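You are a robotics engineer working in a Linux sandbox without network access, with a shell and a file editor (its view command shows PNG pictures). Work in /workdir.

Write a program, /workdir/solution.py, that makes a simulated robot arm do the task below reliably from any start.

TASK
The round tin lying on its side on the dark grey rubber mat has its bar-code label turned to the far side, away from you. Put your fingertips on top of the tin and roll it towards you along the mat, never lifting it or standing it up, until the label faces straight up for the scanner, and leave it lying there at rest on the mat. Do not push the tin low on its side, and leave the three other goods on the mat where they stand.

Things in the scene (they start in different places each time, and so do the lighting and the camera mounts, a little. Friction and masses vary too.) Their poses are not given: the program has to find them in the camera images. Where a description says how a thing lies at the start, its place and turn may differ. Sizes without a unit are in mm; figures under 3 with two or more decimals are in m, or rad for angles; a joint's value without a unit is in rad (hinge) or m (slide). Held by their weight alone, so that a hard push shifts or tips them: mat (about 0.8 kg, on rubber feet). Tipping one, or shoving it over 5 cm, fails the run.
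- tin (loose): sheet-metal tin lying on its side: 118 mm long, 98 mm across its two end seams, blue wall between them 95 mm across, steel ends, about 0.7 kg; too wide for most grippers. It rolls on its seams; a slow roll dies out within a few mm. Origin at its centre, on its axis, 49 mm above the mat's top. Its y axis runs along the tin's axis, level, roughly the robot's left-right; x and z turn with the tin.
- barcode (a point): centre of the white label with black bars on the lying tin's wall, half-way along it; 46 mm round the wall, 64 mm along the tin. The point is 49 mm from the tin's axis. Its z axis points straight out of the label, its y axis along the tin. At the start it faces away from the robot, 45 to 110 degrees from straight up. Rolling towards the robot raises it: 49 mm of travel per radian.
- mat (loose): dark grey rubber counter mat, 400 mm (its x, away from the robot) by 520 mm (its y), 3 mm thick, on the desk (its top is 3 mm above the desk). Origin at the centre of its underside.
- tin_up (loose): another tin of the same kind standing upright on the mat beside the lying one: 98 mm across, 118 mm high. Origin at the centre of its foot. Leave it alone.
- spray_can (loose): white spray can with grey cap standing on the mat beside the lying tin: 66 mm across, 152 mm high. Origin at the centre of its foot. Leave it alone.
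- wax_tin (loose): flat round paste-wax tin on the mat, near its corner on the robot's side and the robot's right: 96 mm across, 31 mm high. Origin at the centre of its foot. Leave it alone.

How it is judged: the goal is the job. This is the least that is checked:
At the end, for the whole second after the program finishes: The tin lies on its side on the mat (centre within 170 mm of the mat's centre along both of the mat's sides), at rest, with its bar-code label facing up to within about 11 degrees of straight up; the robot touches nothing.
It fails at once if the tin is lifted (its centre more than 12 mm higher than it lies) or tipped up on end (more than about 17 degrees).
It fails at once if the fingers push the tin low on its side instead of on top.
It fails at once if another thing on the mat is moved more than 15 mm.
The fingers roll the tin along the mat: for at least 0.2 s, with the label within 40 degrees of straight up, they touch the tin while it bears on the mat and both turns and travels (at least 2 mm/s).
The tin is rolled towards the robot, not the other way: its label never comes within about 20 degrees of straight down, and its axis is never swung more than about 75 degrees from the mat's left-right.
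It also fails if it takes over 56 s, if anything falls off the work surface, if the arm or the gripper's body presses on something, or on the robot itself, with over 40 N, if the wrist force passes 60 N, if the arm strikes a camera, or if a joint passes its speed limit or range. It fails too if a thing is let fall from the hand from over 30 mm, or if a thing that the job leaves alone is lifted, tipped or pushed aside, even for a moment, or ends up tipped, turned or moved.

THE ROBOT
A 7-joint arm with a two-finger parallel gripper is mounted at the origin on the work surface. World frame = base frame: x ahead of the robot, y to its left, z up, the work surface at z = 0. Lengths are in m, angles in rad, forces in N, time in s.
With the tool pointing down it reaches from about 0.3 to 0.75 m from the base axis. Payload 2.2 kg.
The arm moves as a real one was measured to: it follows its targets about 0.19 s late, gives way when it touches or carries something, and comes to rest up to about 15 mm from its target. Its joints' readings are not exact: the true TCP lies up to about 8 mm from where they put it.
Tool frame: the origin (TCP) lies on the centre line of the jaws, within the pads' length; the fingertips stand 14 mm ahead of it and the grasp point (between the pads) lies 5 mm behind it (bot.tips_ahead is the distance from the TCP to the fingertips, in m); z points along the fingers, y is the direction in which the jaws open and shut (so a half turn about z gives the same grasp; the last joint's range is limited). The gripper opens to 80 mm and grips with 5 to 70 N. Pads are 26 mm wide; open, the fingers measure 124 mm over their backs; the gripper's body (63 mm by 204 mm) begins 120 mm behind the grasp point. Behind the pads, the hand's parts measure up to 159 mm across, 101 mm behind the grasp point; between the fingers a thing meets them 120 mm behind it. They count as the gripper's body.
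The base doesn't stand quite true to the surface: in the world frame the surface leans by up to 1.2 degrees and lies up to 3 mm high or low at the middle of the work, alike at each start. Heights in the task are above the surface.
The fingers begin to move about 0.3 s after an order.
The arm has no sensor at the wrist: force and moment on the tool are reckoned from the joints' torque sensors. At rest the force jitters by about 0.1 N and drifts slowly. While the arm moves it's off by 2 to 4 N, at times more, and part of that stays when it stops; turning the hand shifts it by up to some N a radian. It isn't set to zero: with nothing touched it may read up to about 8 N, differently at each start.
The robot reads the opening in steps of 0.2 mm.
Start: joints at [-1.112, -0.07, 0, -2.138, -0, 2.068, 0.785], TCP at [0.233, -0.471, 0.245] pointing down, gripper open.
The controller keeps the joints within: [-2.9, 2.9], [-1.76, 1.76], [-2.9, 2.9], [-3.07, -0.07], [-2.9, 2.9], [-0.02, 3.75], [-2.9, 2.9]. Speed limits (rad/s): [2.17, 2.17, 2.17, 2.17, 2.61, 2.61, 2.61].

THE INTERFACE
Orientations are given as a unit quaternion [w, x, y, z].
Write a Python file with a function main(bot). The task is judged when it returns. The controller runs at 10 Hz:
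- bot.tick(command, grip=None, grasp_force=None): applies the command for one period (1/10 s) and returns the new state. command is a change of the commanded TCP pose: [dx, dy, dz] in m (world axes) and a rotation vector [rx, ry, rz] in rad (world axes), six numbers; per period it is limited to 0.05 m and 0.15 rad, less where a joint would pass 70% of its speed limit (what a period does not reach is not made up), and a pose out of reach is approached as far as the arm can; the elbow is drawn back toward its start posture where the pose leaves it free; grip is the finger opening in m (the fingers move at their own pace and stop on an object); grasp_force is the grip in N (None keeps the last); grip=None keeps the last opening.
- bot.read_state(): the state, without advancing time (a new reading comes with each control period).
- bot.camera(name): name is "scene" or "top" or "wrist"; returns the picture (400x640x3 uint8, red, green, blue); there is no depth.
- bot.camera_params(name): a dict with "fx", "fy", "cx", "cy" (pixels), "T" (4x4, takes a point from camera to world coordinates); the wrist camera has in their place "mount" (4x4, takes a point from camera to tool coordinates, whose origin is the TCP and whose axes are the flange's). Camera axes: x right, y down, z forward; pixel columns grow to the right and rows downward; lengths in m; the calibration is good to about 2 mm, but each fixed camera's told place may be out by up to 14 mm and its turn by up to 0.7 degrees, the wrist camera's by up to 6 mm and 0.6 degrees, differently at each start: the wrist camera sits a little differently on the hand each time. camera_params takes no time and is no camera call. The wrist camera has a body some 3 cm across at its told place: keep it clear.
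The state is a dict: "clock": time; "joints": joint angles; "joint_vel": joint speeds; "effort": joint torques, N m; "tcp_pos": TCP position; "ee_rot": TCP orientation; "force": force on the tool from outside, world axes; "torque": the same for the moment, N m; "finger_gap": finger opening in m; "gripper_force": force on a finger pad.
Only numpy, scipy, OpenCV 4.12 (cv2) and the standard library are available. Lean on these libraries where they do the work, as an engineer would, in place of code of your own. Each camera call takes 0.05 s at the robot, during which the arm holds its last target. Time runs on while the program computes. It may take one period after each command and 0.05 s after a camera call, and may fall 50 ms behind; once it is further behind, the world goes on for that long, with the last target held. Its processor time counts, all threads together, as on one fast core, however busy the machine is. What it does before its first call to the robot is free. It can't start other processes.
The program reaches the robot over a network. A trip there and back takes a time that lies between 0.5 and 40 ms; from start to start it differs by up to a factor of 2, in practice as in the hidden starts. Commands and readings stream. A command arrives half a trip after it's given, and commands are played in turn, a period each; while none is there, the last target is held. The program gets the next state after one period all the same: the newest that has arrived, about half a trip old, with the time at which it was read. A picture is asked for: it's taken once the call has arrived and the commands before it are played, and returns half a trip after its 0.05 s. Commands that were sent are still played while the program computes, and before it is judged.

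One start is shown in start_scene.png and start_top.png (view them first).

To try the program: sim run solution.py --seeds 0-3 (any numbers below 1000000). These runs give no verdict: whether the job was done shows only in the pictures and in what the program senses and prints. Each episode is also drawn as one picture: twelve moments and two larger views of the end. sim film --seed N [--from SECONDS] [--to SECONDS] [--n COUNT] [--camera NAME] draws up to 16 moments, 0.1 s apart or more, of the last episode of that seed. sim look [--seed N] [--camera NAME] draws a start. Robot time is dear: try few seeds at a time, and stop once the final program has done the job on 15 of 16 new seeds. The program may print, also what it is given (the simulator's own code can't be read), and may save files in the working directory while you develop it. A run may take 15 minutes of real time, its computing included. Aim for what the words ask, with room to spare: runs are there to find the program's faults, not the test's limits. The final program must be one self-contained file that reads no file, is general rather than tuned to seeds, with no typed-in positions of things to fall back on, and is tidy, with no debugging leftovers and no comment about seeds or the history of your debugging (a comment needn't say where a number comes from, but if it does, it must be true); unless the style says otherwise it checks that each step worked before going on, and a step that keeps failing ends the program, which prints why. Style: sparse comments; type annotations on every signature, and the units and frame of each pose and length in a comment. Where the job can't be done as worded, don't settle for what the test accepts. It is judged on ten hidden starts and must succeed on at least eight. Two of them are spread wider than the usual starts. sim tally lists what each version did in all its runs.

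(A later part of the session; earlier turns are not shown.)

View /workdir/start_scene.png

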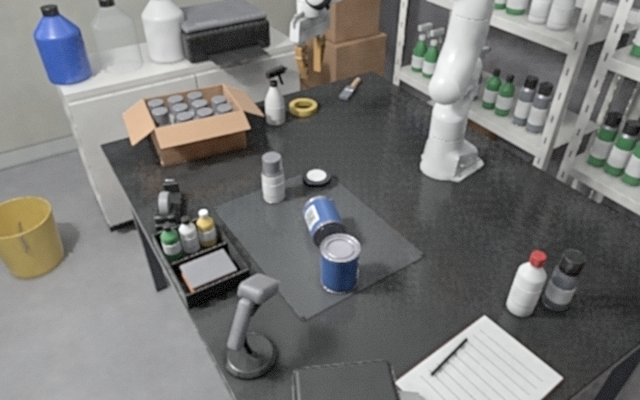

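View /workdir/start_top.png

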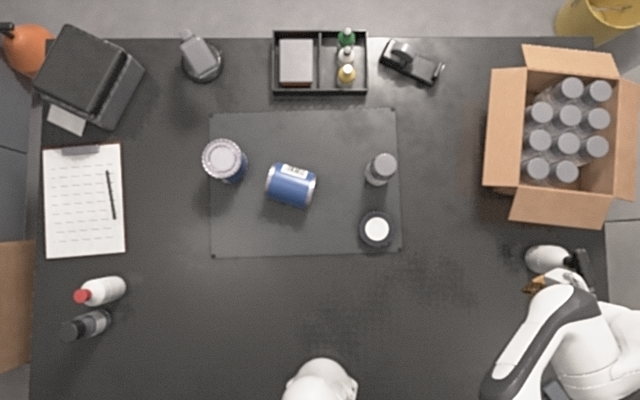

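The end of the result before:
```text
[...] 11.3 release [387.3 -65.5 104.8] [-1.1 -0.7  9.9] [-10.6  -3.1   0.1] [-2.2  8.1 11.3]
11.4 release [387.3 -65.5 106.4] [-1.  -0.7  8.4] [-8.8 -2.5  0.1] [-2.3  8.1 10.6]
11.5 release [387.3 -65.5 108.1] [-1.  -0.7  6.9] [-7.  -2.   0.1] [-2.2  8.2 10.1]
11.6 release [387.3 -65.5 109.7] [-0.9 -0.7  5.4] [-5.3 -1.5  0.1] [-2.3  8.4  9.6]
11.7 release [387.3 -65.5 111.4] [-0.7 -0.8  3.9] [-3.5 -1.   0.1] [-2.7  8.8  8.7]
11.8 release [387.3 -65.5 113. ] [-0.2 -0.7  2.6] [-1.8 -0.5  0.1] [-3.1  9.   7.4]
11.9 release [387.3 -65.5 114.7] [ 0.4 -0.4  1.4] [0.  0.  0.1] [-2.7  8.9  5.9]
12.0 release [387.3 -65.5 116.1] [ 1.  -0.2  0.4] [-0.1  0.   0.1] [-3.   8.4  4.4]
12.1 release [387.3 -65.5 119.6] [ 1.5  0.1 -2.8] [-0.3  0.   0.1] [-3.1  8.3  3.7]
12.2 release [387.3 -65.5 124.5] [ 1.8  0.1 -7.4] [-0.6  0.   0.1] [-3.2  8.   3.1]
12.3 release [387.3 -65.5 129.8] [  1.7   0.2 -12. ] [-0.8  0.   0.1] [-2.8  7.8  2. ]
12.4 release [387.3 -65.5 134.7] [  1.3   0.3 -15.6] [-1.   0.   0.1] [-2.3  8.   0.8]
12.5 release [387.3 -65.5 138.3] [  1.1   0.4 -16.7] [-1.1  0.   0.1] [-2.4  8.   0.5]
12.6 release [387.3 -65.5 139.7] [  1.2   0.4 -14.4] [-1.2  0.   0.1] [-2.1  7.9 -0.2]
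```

```bash
cd /workdir; sim run solution.py --seeds 400-407 | grep -v drawn
```

```text
seed 400: ran (35.06 s)
  peaks (forces smoothed over 0.04 s; joint_speed as a share of its limit): {'wrist_N': 11.79, 'joint_speed': 0.23}
  printed:
    rolled the tin 33.3 of 33.3 deg
    rolled the tin 30.7 of 33.0 deg
    rolled the tin 31.5 of 34.5 deg
    done: the tin rests with its label 1.5 deg from straight up
seed 401: ran (26.87 s)
  peaks (forces smoothed over 0.04 s; joint_speed as a share of its limit): {'wrist_N': 15.0, 'joint_speed': 0.23}
  printed:
    rolled the tin 40.5 of 40.8 deg
    rolled the tin 36.6 of 38.0 deg
    done: the tin rests with its label 2.0 deg from straight up
seed 402: ran (29.04 s)
  peaks (forces smoothed over 0.04 s; joint_speed as a share of its limit): {'wrist_N': 10.12, 'joint_speed': 0.28}
  printed:
    rolled the tin 34.8 of 35.5 deg
    rolled the tin 30.8 of 35.5 deg
    done: the tin rests with its label 3.5 deg from straight up
seed 403: ran (25.58 s)
  peaks (forces smoothed over 0.04 s; joint_speed as a share of its limit): {'wrist_N': 10.76, 'joint_speed': 0.26}
  printed:
    rolled the tin 22.7 of 24.2 deg
    rolled the tin 21.8 of 23.0 deg
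    done: the tin rests with its label 1.5 deg from straight up
seed 404: ran (24.58 s)
  peaks (forces smoothed over 0.04 s; joint_speed as a share of its limit): {'wrist_N': 10.14, 'joint_speed': 0.25}
  printed:
    rolled the tin 26.2 of 28.2 deg
    rolled the tin 22.7 of 27.0 deg
    done: the tin rests with its label 1.5 deg from straight up
seed 405: ran (25.29 s)
  peaks (forces smoothed over 0.04 s; joint_speed as a share of its limit): {'wrist_N': 11.99, 'joint_speed': 0.21}
  printed:
    rolled the tin 26.7 of 27.8 deg
    rolled the tin 23.3 of 26.5 deg
    done: the tin rests with its label 0.0 deg from straight up
seed 406: ran (34.83 s)
  peaks (forces smoothed over 0.04 s; joint_speed as a share of its limit): {'wrist_N': 11.39, 'joint_speed': 0.27}
  printed:
    rolled the tin 30.9 of 29.7 deg
    rolled the tin 25.3 of 28.5 deg
    rolled the tin 26.0 of 28.0 deg
    done: the tin rests with its label 3.0 deg from straight up
seed 407: ran (25.58 s)
  peaks (forces smoothed over 0.04 s; joint_speed as a share of its limit): {'wrist_N': 14.07, 'joint_speed': 0.21}
  printed:
    rolled the tin 27.5 of 30.0 deg
    rolled the tin 27.4 of 29.0 deg
    done: the tin rests with its label 1.5 deg from straight up
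8 run
```

```bash
cd /workdir; sim run solution.py --seeds 408-415 | grep -v drawn; python3 - <<'E'
import cv2,glob,numpy as np
out=[]
for s in range(400,416):
    f=glob.glob(f'pics/film_*_{s}.png')
    if not f: print('no picture',s); continue
    im=cv2.imread(f[0]); a=cv2.resize(im[675:,:600],(400,300))
    r=np.vstack([im[40:190,60:260],im[490:640,960:1160]])
    a=np.hstack([a,r]); cv2.putText(a,str(s),(5,290),0,.7,(0,255,255),2); out.append(a)
while len(out)%3: out.append(out[0]*0)
cv2.imwrite('m.png',np.vstack([np.hstack(out[i:i+3]) for i in range(0,len(out),3)]))
E
```

View /workdir/m.png

```bash
cd /workdir; cat solution.py; sim tally
```

```text
seed 408: ran (34.03 s)
  peaks (forces smoothed over 0.04 s; joint_speed as a share of its limit): {'wrist_N': 11.8, 'joint_speed': 0.21}
  printed:
    rolled the tin 41.3 of 42.0 deg
    rolled the tin 32.6 of 33.8 deg
    rolled the tin 30.4 of 31.0 deg
    done: the tin rests with its label 1.5 deg from straight up
seed 409: ran (33.7 s)
  peaks (forces smoothed over 0.04 s; joint_speed as a share of its limit): {'wrist_N': 12.72, 'joint_speed': 0.21}
  printed:
    rolled the tin 27.0 of 28.2 deg
    rolled the tin 25.4 of 28.2 deg
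    rolled the tin 27.3 of 29.5 deg
    done: the tin rests with its label 2.5 deg from straight up
seed 410: ran (35.03 s)
  peaks (forces smoothed over 0.04 s; joint_speed as a share of its limit): {'wrist_N': 12.78, 'joint_speed': 0.23}
  printed:
    rolled the tin 30.3 of 32.0 deg
    rolled the tin 30.0 of 33.0 deg
    rolled the tin 32.6 of 34.5 deg
    done: the tin rests with its label 2.5 deg from straight up
seed 411: ran (35.63 s)
  peaks (forces smoothed over 0.04 s; joint_speed as a share of its limit): {'wrist_N': 13.67, 'joint_speed': 0.28}
  printed:
    rolled the tin 31.4 of 32.3 deg
    rolled the tin 31.0 of 32.0 deg
    rolled the tin 29.7 of 31.0 deg
    done: the tin rests with its label 1.5 deg from straight up
seed 412: ran (37.45 s)
  peaks (forces smoothed over 0.04 s; joint_speed as a share of its limit): {'wrist_N': 11.27, 'joint_speed': 0.29}
  printed:
    rolled the tin 33.1 of 32.0 deg
    rolled the tin 28.6 of 31.8 deg
    rolled the tin 30.6 of 31.5 deg
    done: the tin rests with its label 2.5 deg from straight up
seed 413: ran (26.37 s)
  peaks (forces smoothed over 0.04 s; joint_speed as a share of its limit): {'wrist_N': 11.45, 'joint_speed': 0.23}
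  printed:
    rolled the tin 33.5 of 35.5 deg
    rolled the tin 32.0 of 35.0 deg
    done: the tin rests with its label 2.0 deg from straight up
seed 414: ran (35.23 s)
  peaks (forces smoothed over 0.04 s; joint_speed as a share of its limit): {'wrist_N': 10.88, 'joint_speed': 0.31}
  printed:
    rolled the tin 29.2 of 29.2 deg
    rolled the tin 27.1 of 28.8 deg
    rolled the tin 26.4 of 28.5 deg
    done: the tin rests with its label 2.0 deg from straight up
seed 415: ran (35.66 s)
  peaks (forces smoothed over 0.04 s; joint_speed as a share of its limit): {'wrist_N': 9.95, 'joint_speed': 0.24}
  printed:
    rolled the tin 41.6 of 42.0 deg
    rolled the tin 31.4 of 32.5 deg
    rolled the tin 29.3 of 32.0 deg
    done: the tin rests with its label 3.0 deg from straight up
8 run
```

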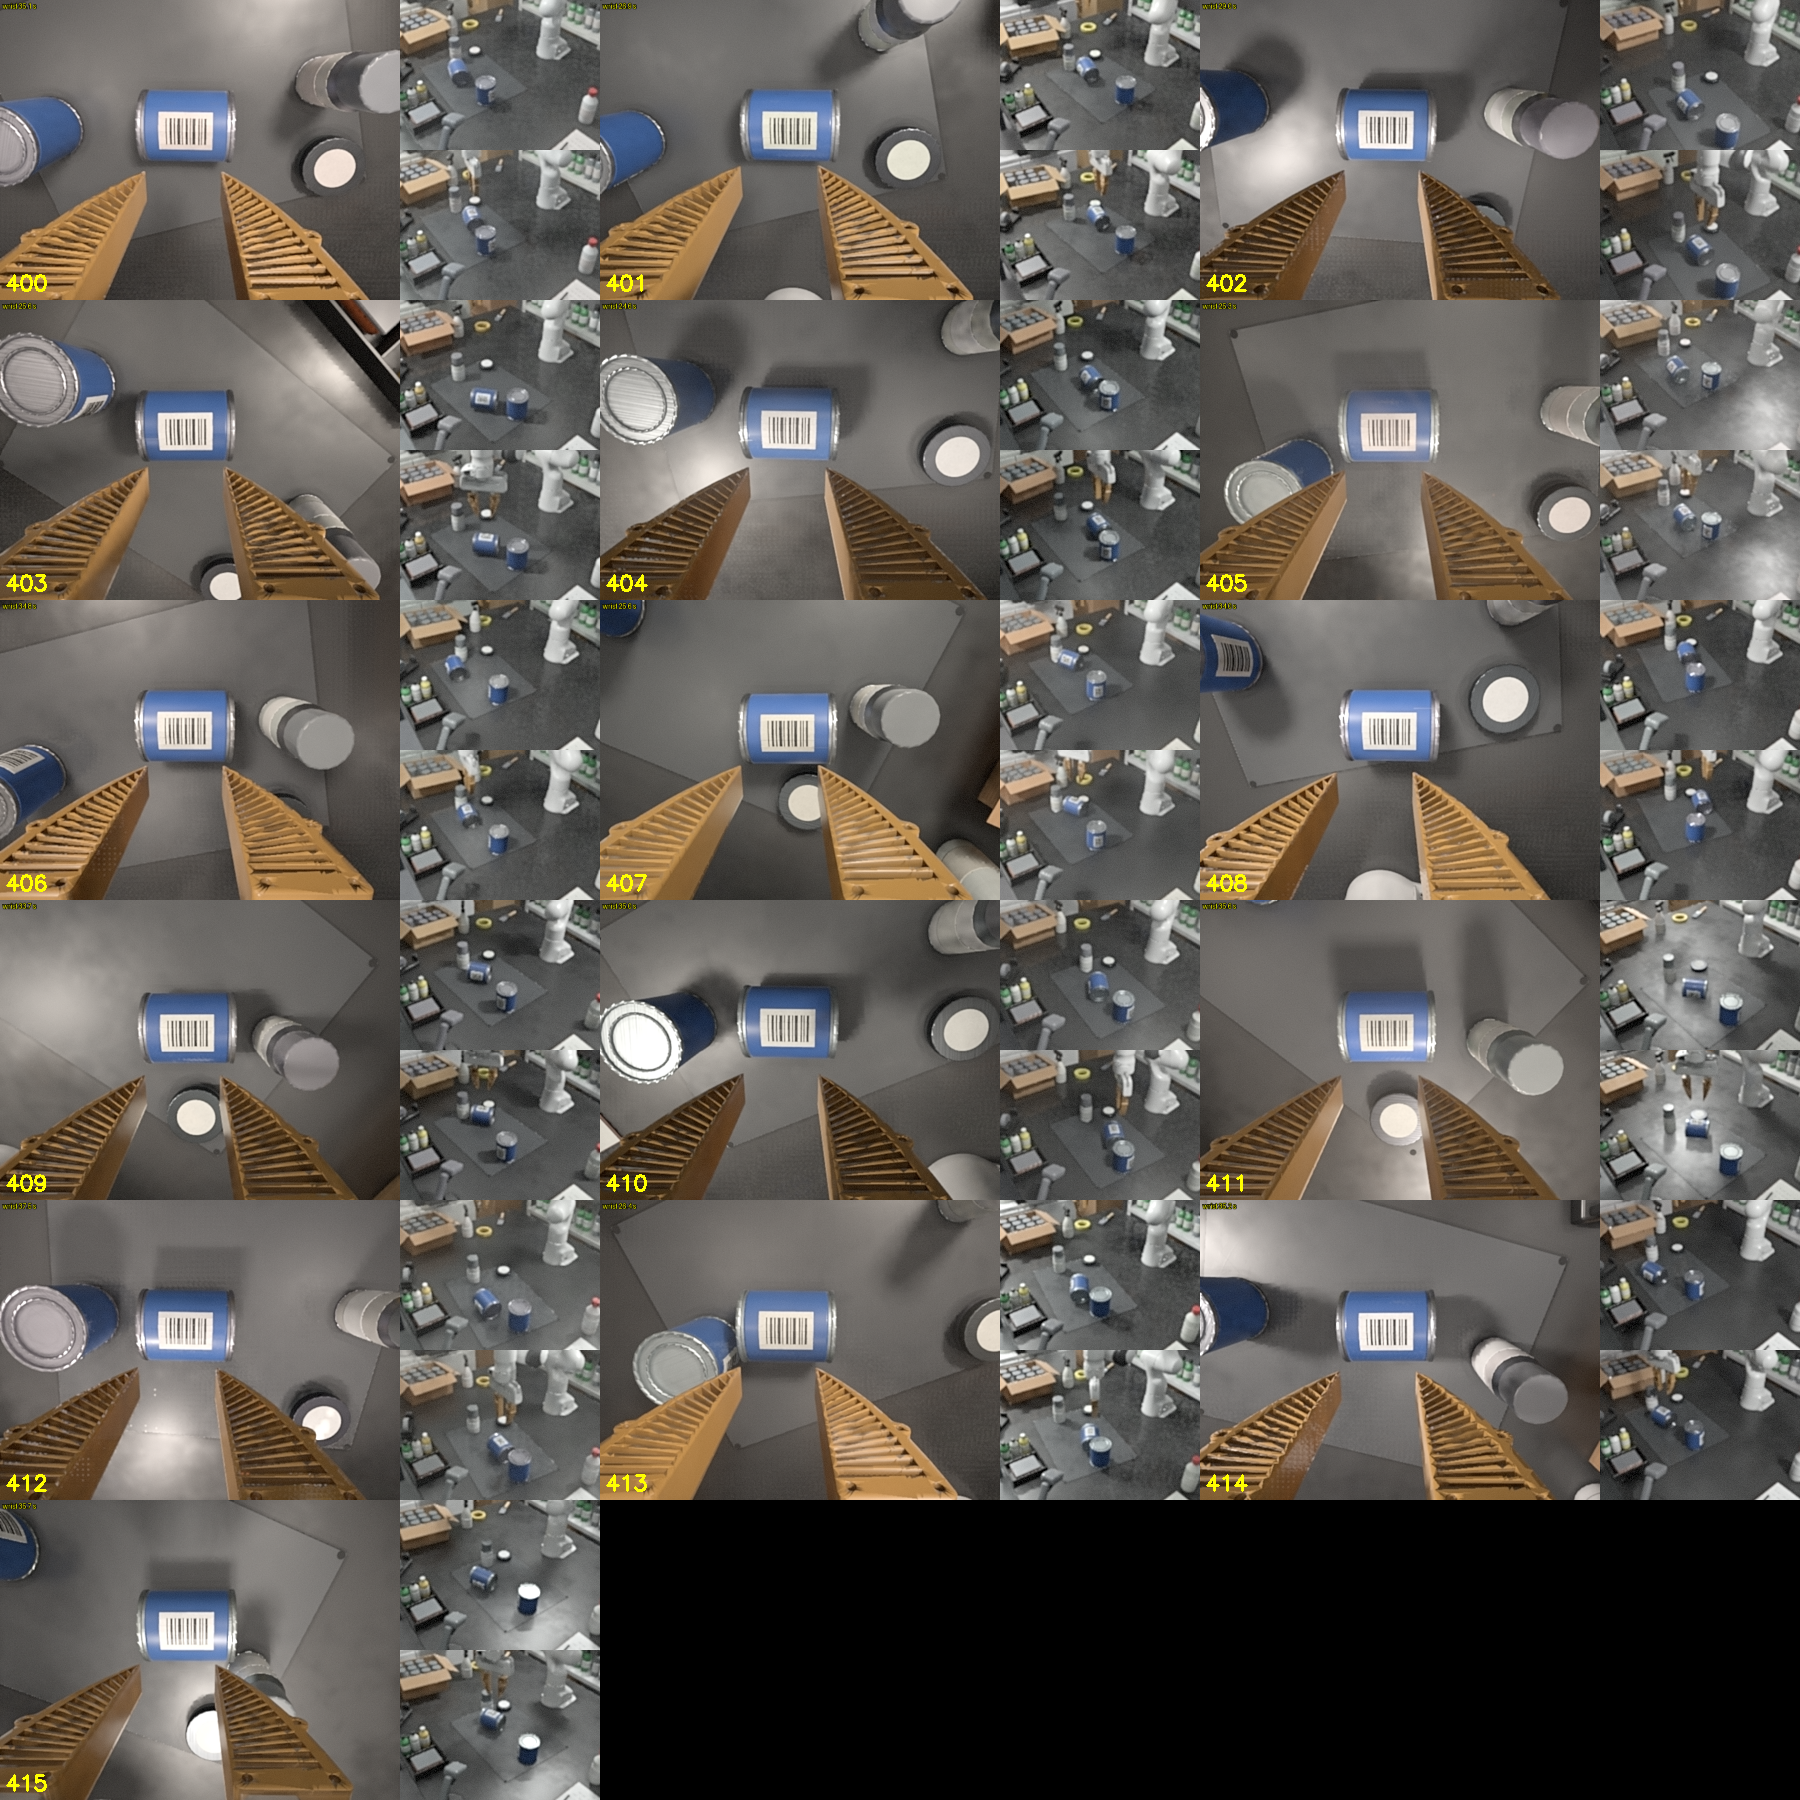

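```text
"""Roll the lying tin towards the robot, in short fingertip strokes, until its label faces up.

Lengths are in m, angles in rad, forces in N, times in s. Poses are in the world frame
unless a comment says otherwise. Angles round the tin count from straight up, positive
away from the robot.
"""
from __future__ import annotations

from collections import deque
from dataclasses import dataclass
from functools import cached_property
from itertools import combinations
from typing import Any

import cv2
import numpy as np
from scipy.optimize import least_squares
from scipy.spatial.transform import Rotation

UP = np.array([0.0, 0.0, 1.0])
PERIOD = 0.1

SEAM_RADIUS = 0.049  # m
WALL_RADIUS = 0.0475  # m
WALL_HALF_LENGTH = 0.051  # m, the blue part
AXIS_HEIGHT = 0.052  # m above the desk
LABEL_RADIUS = 0.049  # m
LABEL_HALF_ANGLE = np.radians(29)  # as it appears in the pictures
MAX_YAW = np.radians(75)
TRAVEL_PER_RAD = SEAM_RADIUS + WALL_RADIUS  # m of fingertip travel per rad of roll

# Thresholds on View.blueness, in grey levels.
CLEARLY_BLUE = 26
FAINTLY_BLUE = 14
FINGER_ORANGE = -30

FINGER_GAP = 0.06  # m, puts both fingertips on the wall
TRANSIT_HEIGHT = 0.33  # m, world z of the TCP
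SURVEY_CLEARANCE = 0.11  # m, fingertips above the tin's top
HOVER_CLEARANCE = 0.025  # m, fingertips above the tin's top
PRESS_FORCE = 6.0
MAX_STROKE = np.radians(42)  # keeps the fingertips near the tin's top
AIM_TOLERANCE = np.radians(4)
FINAL_TOLERANCE = np.radians(7)
STROKE_SPEED = 0.02  # m/s, mean
LAST_STROKE_START = 40.0  # s on the robot's clock


class StepFailed(Exception):
    """A step did not work; the message says why."""


@dataclass
class Tin:
    centre: np.ndarray  # m, world
    yaw: float  # rad about world z; 0 when the axis lies along world y

    @property
    def away(self) -> np.ndarray:
        """Level unit vector across the axis, pointing away from the robot."""
        return np.array([np.cos(self.yaw), np.sin(self.yaw), 0.0])

    @property
    def axis(self) -> np.ndarray:
        return np.cross(UP, self.away)


@dataclass
class View:
    image: np.ndarray  # RGB
    intrinsics: np.ndarray  # 3x3, pixels
    pose: np.ndarray  # 4x4, camera to world, m

    @property
    def eye(self) -> np.ndarray:
        return self.pose[:3, 3]

    @cached_property
    def blueness(self) -> np.ndarray:
        """Blue minus red, relative to the grey background; haze and glare change it little."""
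        smooth = cv2.GaussianBlur(self.image.astype(np.float32), (3, 3), 0)
        difference = smooth[..., 2] - smooth[..., 0]
        return difference - np.median(difference[::4, ::4])

    def rays(self, pixels: np.ndarray) -> np.ndarray:
        """World directions through (column, row) pixels."""
        homogeneous = np.c_[pixels, np.ones(len(pixels))]
        return homogeneous @ np.linalg.inv(self.intrinsics).T @ self.pose[:3, :3].T

    def project(self, points: np.ndarray) -> np.ndarray:
        """(column, row) pixels of world points in m."""
        homogeneous = (points - self.eye) @ self.pose[:3, :3] @ self.intrinsics.T
        return (homogeneous[..., :2] / homogeneous[..., 2:]).astype(np.float32)


def tool_rotation(state: dict[str, Any]) -> Rotation:
    return Rotation.from_quat(np.roll(state["ee_rot"], -1))


def take_view(bot: Any, name: str) -> View:
    image = bot.camera(name)
    params = bot.camera_params(name)
    intrinsics = np.array([[params["fx"], 0, params["cx"]], [0, params["fy"], params["cy"]], [0, 0, 1]])
    if "T" in params:
        return View(image, intrinsics, np.array(params["T"]))
    state = bot.read_state()
    tool = np.eye(4)  # tool to world, m
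    tool[:3, :3], tool[:3, 3] = tool_rotation(state).as_matrix(), state["tcp_pos"]
    return View(image, intrinsics, tool @ np.array(params["mount"]))


def blue_outlines(view: View) -> list[np.ndarray]:
    """Outlines of the blue patches, as (column, row) pixels."""
    mask = (view.blueness > CLEARLY_BLUE).astype(np.uint8)
    contours, _ = cv2.findContours(mask, cv2.RETR_EXTERNAL, cv2.CHAIN_APPROX_NONE)
    return [contour[:, 0] for contour in contours if cv2.contourArea(contour) > 25]


def cylinder_points(tin: Tin, radius: float, angles: np.ndarray, offsets: np.ndarray) -> np.ndarray:
    """World points (m) at `radius` m: a row per angle, a column per offset (m along the axis)."""
    normals = np.outer(np.sin(angles), tin.away) + np.outer(np.cos(angles), UP)
    return tin.centre + radius * normals[:, None] + np.outer(offsets, tin.axis)


def shading_along_axis(view: View, tin: Tin) -> float:
    """How much the colour changes along the supposed axis; small for the true one."""
    angles, offsets = np.linspace(-0.9, 0.9, 25), np.linspace(-0.04, 0.04, 25)  # rad, m
    pixels = view.project(cylinder_points(tin, WALL_RADIUS, angles, offsets))
    wall = cv2.remap(view.image, pixels, None, cv2.INTER_LINEAR).astype(float)
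    return float(np.median(np.abs(wall[:, 8:] - wall[:, :-8]).sum(axis=2)))


def find_tin(view: View) -> Tin:
    """Rough pose from overhead: the blue patches that make up the footprint of a lying tin."""
    patches = []  # outlines in m, world x and y
    for outline in blue_outlines(view):
        rays = view.rays(outline)
        points = (view.eye + rays * ((AXIS_HEIGHT - view.eye[2]) / rays[:, 2:]))[:, :2]
        if 0.25 < np.linalg.norm(points.mean(axis=0)) < 0.85:
            patches.append(points.astype(np.float32))

    footprint = 2 * np.array([WALL_RADIUS, WALL_HALF_LENGTH])  # m
    best, best_misfit = None, 0.04  # m
    # Glare can cut the wall into several patches.
    for group in (group for count in (1, 2, 3) for group in combinations(patches, count)):
        (x, y), sides, degrees = cv2.minAreaRect(np.vstack(group))
        misfit = np.linalg.norm(np.sort(sides) - footprint)
        filled = sum(cv2.contourArea(patch) for patch in group) / footprint.prod()
        if misfit < best_misfit and filled > 0.3:
            best, best_misfit = (np.array([x, y, AXIS_HEIGHT]), np.radians(degrees % 90)), misfit
    if best is None:
        raise StepFailed("no lying tin in the top picture")

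    # The footprint is nearly square, so the shading decides which side is the axis.
    centre, yaw = best
    options = [Tin(centre, option) for option in (yaw, yaw - np.pi / 2) if abs(option) < MAX_YAW]
    return min(options, key=lambda tin: shading_along_axis(view, tin))


def outline_misfit(pose: np.ndarray, eye: np.ndarray, rays: np.ndarray) -> np.ndarray:
    """By how many m each ray misses the wall's outline; pose is world x, y, z and yaw."""
    tin = Tin(pose[:3], pose[3])
    frame = np.c_[tin.away, UP, tin.axis]
    origin, directions = (eye - tin.centre) @ frame, rays @ frame  # tin frame, axis last
    directions /= np.linalg.norm(directions[:, :2], axis=1, keepdims=True)
    nearest = -directions[:, :2] @ origin[:2]
    radial = np.linalg.norm(origin[:2] + nearest[:, None] * directions[:, :2], axis=1)
    entry = nearest - np.sqrt(np.maximum(WALL_RADIUS**2 - radial**2, 0))
    axial = np.abs(origin[2] + entry * directions[:, 2])
    return np.maximum(radial - WALL_RADIUS, axial - WALL_HALF_LENGTH)


def fit_tin(view: View, guess: Tin) -> Tin:
    """Fit the cylinder to the outline of the blue wall in a wrist picture."""
    ends = np.array([-WALL_HALF_LENGTH, WALL_HALF_LENGTH])  # m along the axis
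    rims = cylinder_points(guess, 1.5 * WALL_RADIUS, np.linspace(-np.pi, np.pi, 24), ends)
    expected = cv2.convexHull(view.project(rims.reshape(-1, 3)))
    patches = [outline for outline in blue_outlines(view)
               if cv2.pointPolygonTest(expected, tuple(outline.mean(axis=0)), False) > 0]
    if not patches:
        raise StepFailed("the wrist camera does not see the tin where it should be")
    pixels = np.vstack(patches)

    # Edges made by the label, by glare or by the fingers are not the tin's outline.
    on_hull = np.zeros(view.image.shape[:2], np.uint8)
    cv2.polylines(on_hull, [cv2.convexHull(pixels)], True, 255, 4)
    on_hull[cv2.erode(view.blueness, np.ones((11, 11), np.uint8)) < FINGER_ORANGE] = 0
    pixels = pixels[on_hull[pixels[:, 1], pixels[:, 0]] > 0]
    if len(pixels) < 100:
        raise StepFailed("too little of the tin's outline is visible")

    args = (view.eye, view.rays(pixels))
    fit = least_squares(outline_misfit, np.r_[guess.centre, guess.yaw], args=args, loss="soft_l1",
                        f_scale=0.002, x_scale=[1, 1, 1, 20], max_nfev=30)
    fit = least_squares(outline_misfit, fit.x, args=args, loss="cauchy",
                        f_scale=0.001, x_scale=[1, 1, 1, 20], max_nfev=30)
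    if np.mean(np.abs(fit.fun) < 0.002) < 0.7 or abs(fit.x[2] - AXIS_HEIGHT) > 0.03:
        raise StepFailed("the blue outline does not match a tin lying on the mat")
    return Tin(fit.x[:3], float(fit.x[3]))


def label_angle(view: View, tin: Tin) -> float | None:
    """Angle of the label's centre, or None if the label is out of sight."""
    to_eye = view.eye - tin.centre
    across, above = to_eye @ tin.away, to_eye[2]
    half_span = np.arccos(LABEL_RADIUS / np.hypot(across, above)) - np.radians(14)
    step = np.radians(0.5)
    angles = np.arctan2(across, above) + np.arange(-half_span, half_span, step)
    offsets = np.linspace(-0.046, 0.046, 139)  # m along the axis
    pixels = view.project(cylinder_points(tin, LABEL_RADIUS, angles, offsets))
    blueness = cv2.remap(view.blueness, pixels, None, cv2.INTER_LINEAR)
    brightness = cv2.remap(view.image, pixels, None, cv2.INTER_LINEAR).max(axis=2)
    middle, margins = np.abs(offsets) < 0.02, np.abs(offsets) > 0.037

    # Each row votes for or against being label; a window of the label's width gathers the votes.
    # Glare also whitens the margins beside the label, so such rows abstain.
    blue = blueness > FAINTLY_BLUE
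    pale = ~blue & (blueness > FINGER_ORANGE)
    glare = (pale & (brightness > 180))[:, margins].mean(axis=1) > 0.4
    votes = pale[:, middle].mean(axis=1) * ~glare - blue[:, middle].mean(axis=1)
    centres = np.radians(np.arange(-60, 130, 0.5))
    windows = np.abs(angles - centres[:, None]) < LABEL_HALF_ANGLE
    scores = windows @ votes
    best = int(np.median(np.flatnonzero(scores > scores.max() - 2)))  # middle of the peak
    if scores[best] * step < np.radians(10):
        return None
    dark, light = np.percentile(brightness[windows[best]][:, middle], [5, 90])
    has_bars = dark < 0.85 * light
    return float(centres[best]) if has_bars else None


class Arm:
    """Steers the measured TCP, trimming the command against the arm's sag and stiction."""

    def __init__(self, bot: Any) -> None:
        self.bot = bot
        self.state = bot.read_state()
        self.goal = self.position  # m, world: where the TCP should be
        self.command = self.position  # m, world: the controller's target
        self.rotation = tool_rotation(self.state)
        self.trim = np.zeros(3)  # m, world
        self.recent_goals = deque([self.goal] * 3, maxlen=3)  # spans the arm's lag

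    @property
    def position(self) -> np.ndarray:
        """Measured TCP, m, world."""
        return np.array(self.state["tcp_pos"])

    @property
    def force_up(self) -> float:
        return float(self.state["force"][2])

    def step(self, goal: np.ndarray, rotation: Rotation | None = None, trim_height: bool = False) -> None:
        """One period towards a TCP goal (m, world)."""
        rotation = self.rotation if rotation is None else rotation
        command = goal + self.trim
        turn = (rotation * self.rotation.inv()).as_rotvec()
        self.state = self.bot.tick(np.r_[command - self.command, turn], grip=FINGER_GAP)
        self.goal, self.command, self.rotation = goal, command, rotation
        self.recent_goals.append(goal)
        error = self.recent_goals[0] - self.position
        error -= np.clip(error, -0.0005, 0.0005)
        self.trim += np.clip(0.2 * error, -0.001, 0.001) * [1, 1, trim_height]
        self.trim = np.clip(self.trim, -0.025, 0.025)

    def move(self, goal: np.ndarray, rotation: Rotation | None = None, speed: float = 0.12) -> None:
        """Smooth straight move to a TCP goal (m, world) at a mean speed in m/s."""
        start, start_rotation = self.goal, self.rotation
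        turn = np.zeros(3) if rotation is None else (rotation * start_rotation.inv()).as_rotvec()
        duration = max(np.linalg.norm(goal - start) / speed, np.linalg.norm(turn) / 0.7, 0.4)
        for t in np.linspace(0, 1, int(np.ceil(duration / PERIOD)) + 1)[1:]:
            share = t * t * (3 - 2 * t)
            self.step(start + share * (goal - start), Rotation.from_rotvec(share * turn) * start_rotation)

    def settle(self) -> None:
        """Wait in free space until the TCP rests near its goal."""
        for _ in range(15):
            before = self.position
            self.step(self.goal, trim_height=True)
            still = np.linalg.norm(self.position - before) < 0.0006
            if still and np.linalg.norm(self.position - self.goal) < 0.004:
                return
        if np.linalg.norm(self.position - self.goal) > 0.02:
            raise StepFailed("the arm does not reach its goal")


def hover(arm: Arm, tin: Tin, lead: float, clearance: float) -> None:
    """Hold the fingertips `clearance` m above the tin's top and `lead` m beyond it."""
    goal = tin.centre + lead * tin.away + (WALL_RADIUS + clearance + arm.bot.tips_ahead) * UP
    arm.move(goal, hand_rotation(tin))
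    arm.settle()


def line_up(arm: Arm, tin: Tin, roll: float) -> None:
    """Hover where a stroke of `roll` starts, so that its middle falls on the tin's top."""
    hover(arm, tin, WALL_RADIUS * roll / 2, HOVER_CLEARANCE)


def hand_rotation(tin: Tin) -> Rotation:
    """Fingers down, jaws along the tin's axis, camera on the far side."""
    return Rotation.from_euler("xz", [np.pi, tin.yaw])


def observe(arm: Arm, guess: Tin, need_label: bool = False) -> tuple[Tin, float | None]:
    """The tin's pose and label angle; a failed look is repeated from higher up."""
    for retries_left in (2, 1, 0):
        view = take_view(arm.bot, "wrist")
        try:
            tin = fit_tin(view, guess)
            label = label_angle(view, tin)
            if label is None and need_label:
                raise StepFailed("the label is not in sight")
            return tin, label
        except StepFailed:
            if not retries_left:
                raise
            arm.move(arm.goal + 0.04 * UP + 0.015 * guess.away)
            arm.settle()


def press(arm: Arm) -> bool:
    """Lower the fingertips until they bear on the tin; False if they meet nothing."""
    floor = arm.position[2] - HOVER_CLEARANCE - 0.018  # m, world z of the TCP
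    free_forces = []
    for _ in range(5):
        arm.step(arm.goal - 0.002 * UP)
        free_forces.append(arm.force_up)
    unloaded = np.median(free_forces)
    for _ in range(35):
        before = arm.position[2]
        arm.step(arm.goal - 0.002 * UP)
        stalled = before - arm.position[2] < 0.001
        if stalled and arm.force_up - unloaded > PRESS_FORCE - 1.0:
            return True
        if arm.position[2] < floor:
            break
    return False


def drag(arm: Arm, start: np.ndarray, direction: np.ndarray, distance: float) -> None:
    """Draw the pressing fingertips `distance` m from `start` (m, world) along a level direction."""
    floor = arm.position[2] - 0.012  # m, world z of the TCP
    end = start + distance * direction
    end[2] = arm.goal[2]
    origin = arm.goal
    for t in np.linspace(0, 1, int(max(distance / STROKE_SPEED, 1.5) / PERIOD) + 1)[1:]:
        arm.step(origin + t * t * (3 - 2 * t) * (end - origin))
        if arm.position[2] < floor:
            return
    for _ in range(4):
        arm.step(end)


def release(arm: Arm) -> None:
    """Ease off the tin and rise straight up."""
    pressed, holding_trim = arm.goal, arm.trim[:2].copy()
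    depth = max(arm.position[2] - pressed[2], 0.0)  # m
    # The trim that held the TCP in place under load must go with the load, or it flicks the tin on.
    for share in np.linspace(0, 1, 9)[1:]:
        arm.trim[:2] = (1 - share) * holding_trim
        arm.step(pressed + share * depth * UP)
    arm.move(arm.goal + HOVER_CLEARANCE * UP, speed=0.04)


def stroke(arm: Arm, tin: Tin, roll: float) -> Tin:
    """Roll the tin by `roll` towards the robot; returns where it should then lie."""
    line_up(arm, tin, roll)
    start = arm.goal
    touching = press(arm)
    if touching:
        drag(arm, start, -np.sign(roll) * tin.away, TRAVEL_PER_RAD * abs(roll))
    travel = (arm.position - start) @ tin.away if touching else 0.0  # m
    release(arm)
    return Tin(tin.centre + travel * SEAM_RADIUS / TRAVEL_PER_RAD * tin.away, tin.yaw)


def next_roll(label: float | None) -> float:
    """An equal share of the remaining roll, or a full stroke while the label is hidden."""
    if label is None:
        return MAX_STROKE
    return label / max(np.ceil(abs(label) / MAX_STROKE), 1)


def approach(arm: Arm) -> tuple[Tin, float | None]:
    """Find the tin and hover over it; returns its pose and label angle."""
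    tin = find_tin(take_view(arm.bot, "top"))
    arm.move(np.r_[arm.goal[:2], TRANSIT_HEIGHT])
    arm.move(np.r_[tin.centre[:2], TRANSIT_HEIGHT], hand_rotation(tin), speed=0.25)
    hover(arm, tin, 0.02, SURVEY_CLEARANCE)
    tin, label = observe(arm, tin)
    line_up(arm, tin, next_roll(label))
    return observe(arm, tin)


def roll_label_up(arm: Arm, tin: Tin, label: float | None) -> Tin:
    """Stroke and look in turn until the label is up or time is short; returns the tin's pose."""
    first, failures = tin, 0
    # A slight overshoot is left as it is, to avoid rolling the tin back.
    while label is None or not -FINAL_TOLERANCE <= label <= AIM_TOLERANCE:
        if arm.state["clock"] > LAST_STROKE_START:
            break
        roll, before = next_roll(label), tin
        tin = stroke(arm, tin, roll)
        line_up(arm, tin, next_roll(None if label is None else label - roll))
        rolled_into_sight = (first.centre - tin.centre) @ tin.away > 0.7 * MAX_STROKE * SEAM_RADIUS
        tin, label = observe(arm, tin, need_label=label is not None or rolled_into_sight)
        rolled = (before.centre - tin.centre) @ tin.away / SEAM_RADIUS
        print(f"rolled the tin {np.degrees(rolled):.1f} of {np.degrees(roll):.1f} deg")
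        failures = failures + 1 if rolled / roll < 0.3 else 0
        if failures == 3:
            raise StepFailed("the tin does not roll under the fingertips")
    return tin


def withdraw_and_check(arm: Arm, tin: Tin) -> tuple[Tin, float]:
    """Rise clear and look until the tin is at rest; returns its pose and label angle."""
    hover(arm, tin, -0.02, SURVEY_CLEARANCE)
    tin, label = observe(arm, tin, need_label=True)
    for _ in range(2):
        earlier = label
        for _ in range(8):
            arm.step(arm.goal)
        tin, label = observe(arm, tin, need_label=True)
        if abs(label - earlier) < np.radians(2):
            return tin, label
    raise StepFailed("the tin does not come to rest")


def main(bot: Any) -> None:
    arm = Arm(bot)
    try:
        tin, label = approach(arm)
        while label is None or abs(label) > FINAL_TOLERANCE:
            if arm.state["clock"] > LAST_STROKE_START:
                raise StepFailed("the label is not up and no time is left for another stroke")
            tin, label = withdraw_and_check(arm, roll_label_up(arm, tin, label))
        print(f"done: the tin rests with its label {np.degrees(label):.1f} deg from straight up")
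    except StepFailed as failure:
        print(f"stopped: {failure}")
version 1, probe.py: 1 runs, on seeds 0; peak wrist force 19 N, highest fall 0 mm, largest shift of a thing to be left alone 0 mm
version 2, dbg.py: 2 runs, on seeds 2-3; peak wrist force 10 N, highest fall 0 mm, largest shift of a thing to be left alone 0 mm
version 3, solution.py: 6 runs, on seeds 100-105; peak wrist force 12 N, highest fall 0 mm, largest shift of a thing to be left alone 0 mm
version 4, dbg.py: 1 runs, on seeds 105; peak wrist force 11 N, highest fall 0 mm, largest shift of a thing to be left alone 0 mm
version 5, dbg.py: 3 runs, on seeds 202,205,215; peak wrist force 12 N, highest fall 0 mm, largest shift of a thing to be left alone 0 mm
version 6, solution.py: 8 runs, on seeds 300-307; peak wrist force 12 N, highest fall 0 mm, largest shift of a thing to be left alone 0 mm
version 7, dbg.py: 2 runs, on seeds 301,303; peak wrist force 13 N, highest fall 0 mm, largest shift of a thing to be left alone 0 mm
version 8, dbg.py: 2 runs, on seeds 301,303; peak wrist force 12 N, highest fall 0 mm, largest shift of a thing to be left alone 0 mm
version 9, solution.py as it stands: 16 runs, on seeds 400-415; peak wrist force 15 N, highest fall 0 mm, largest shift of a thing to be left alone 0 mm
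```

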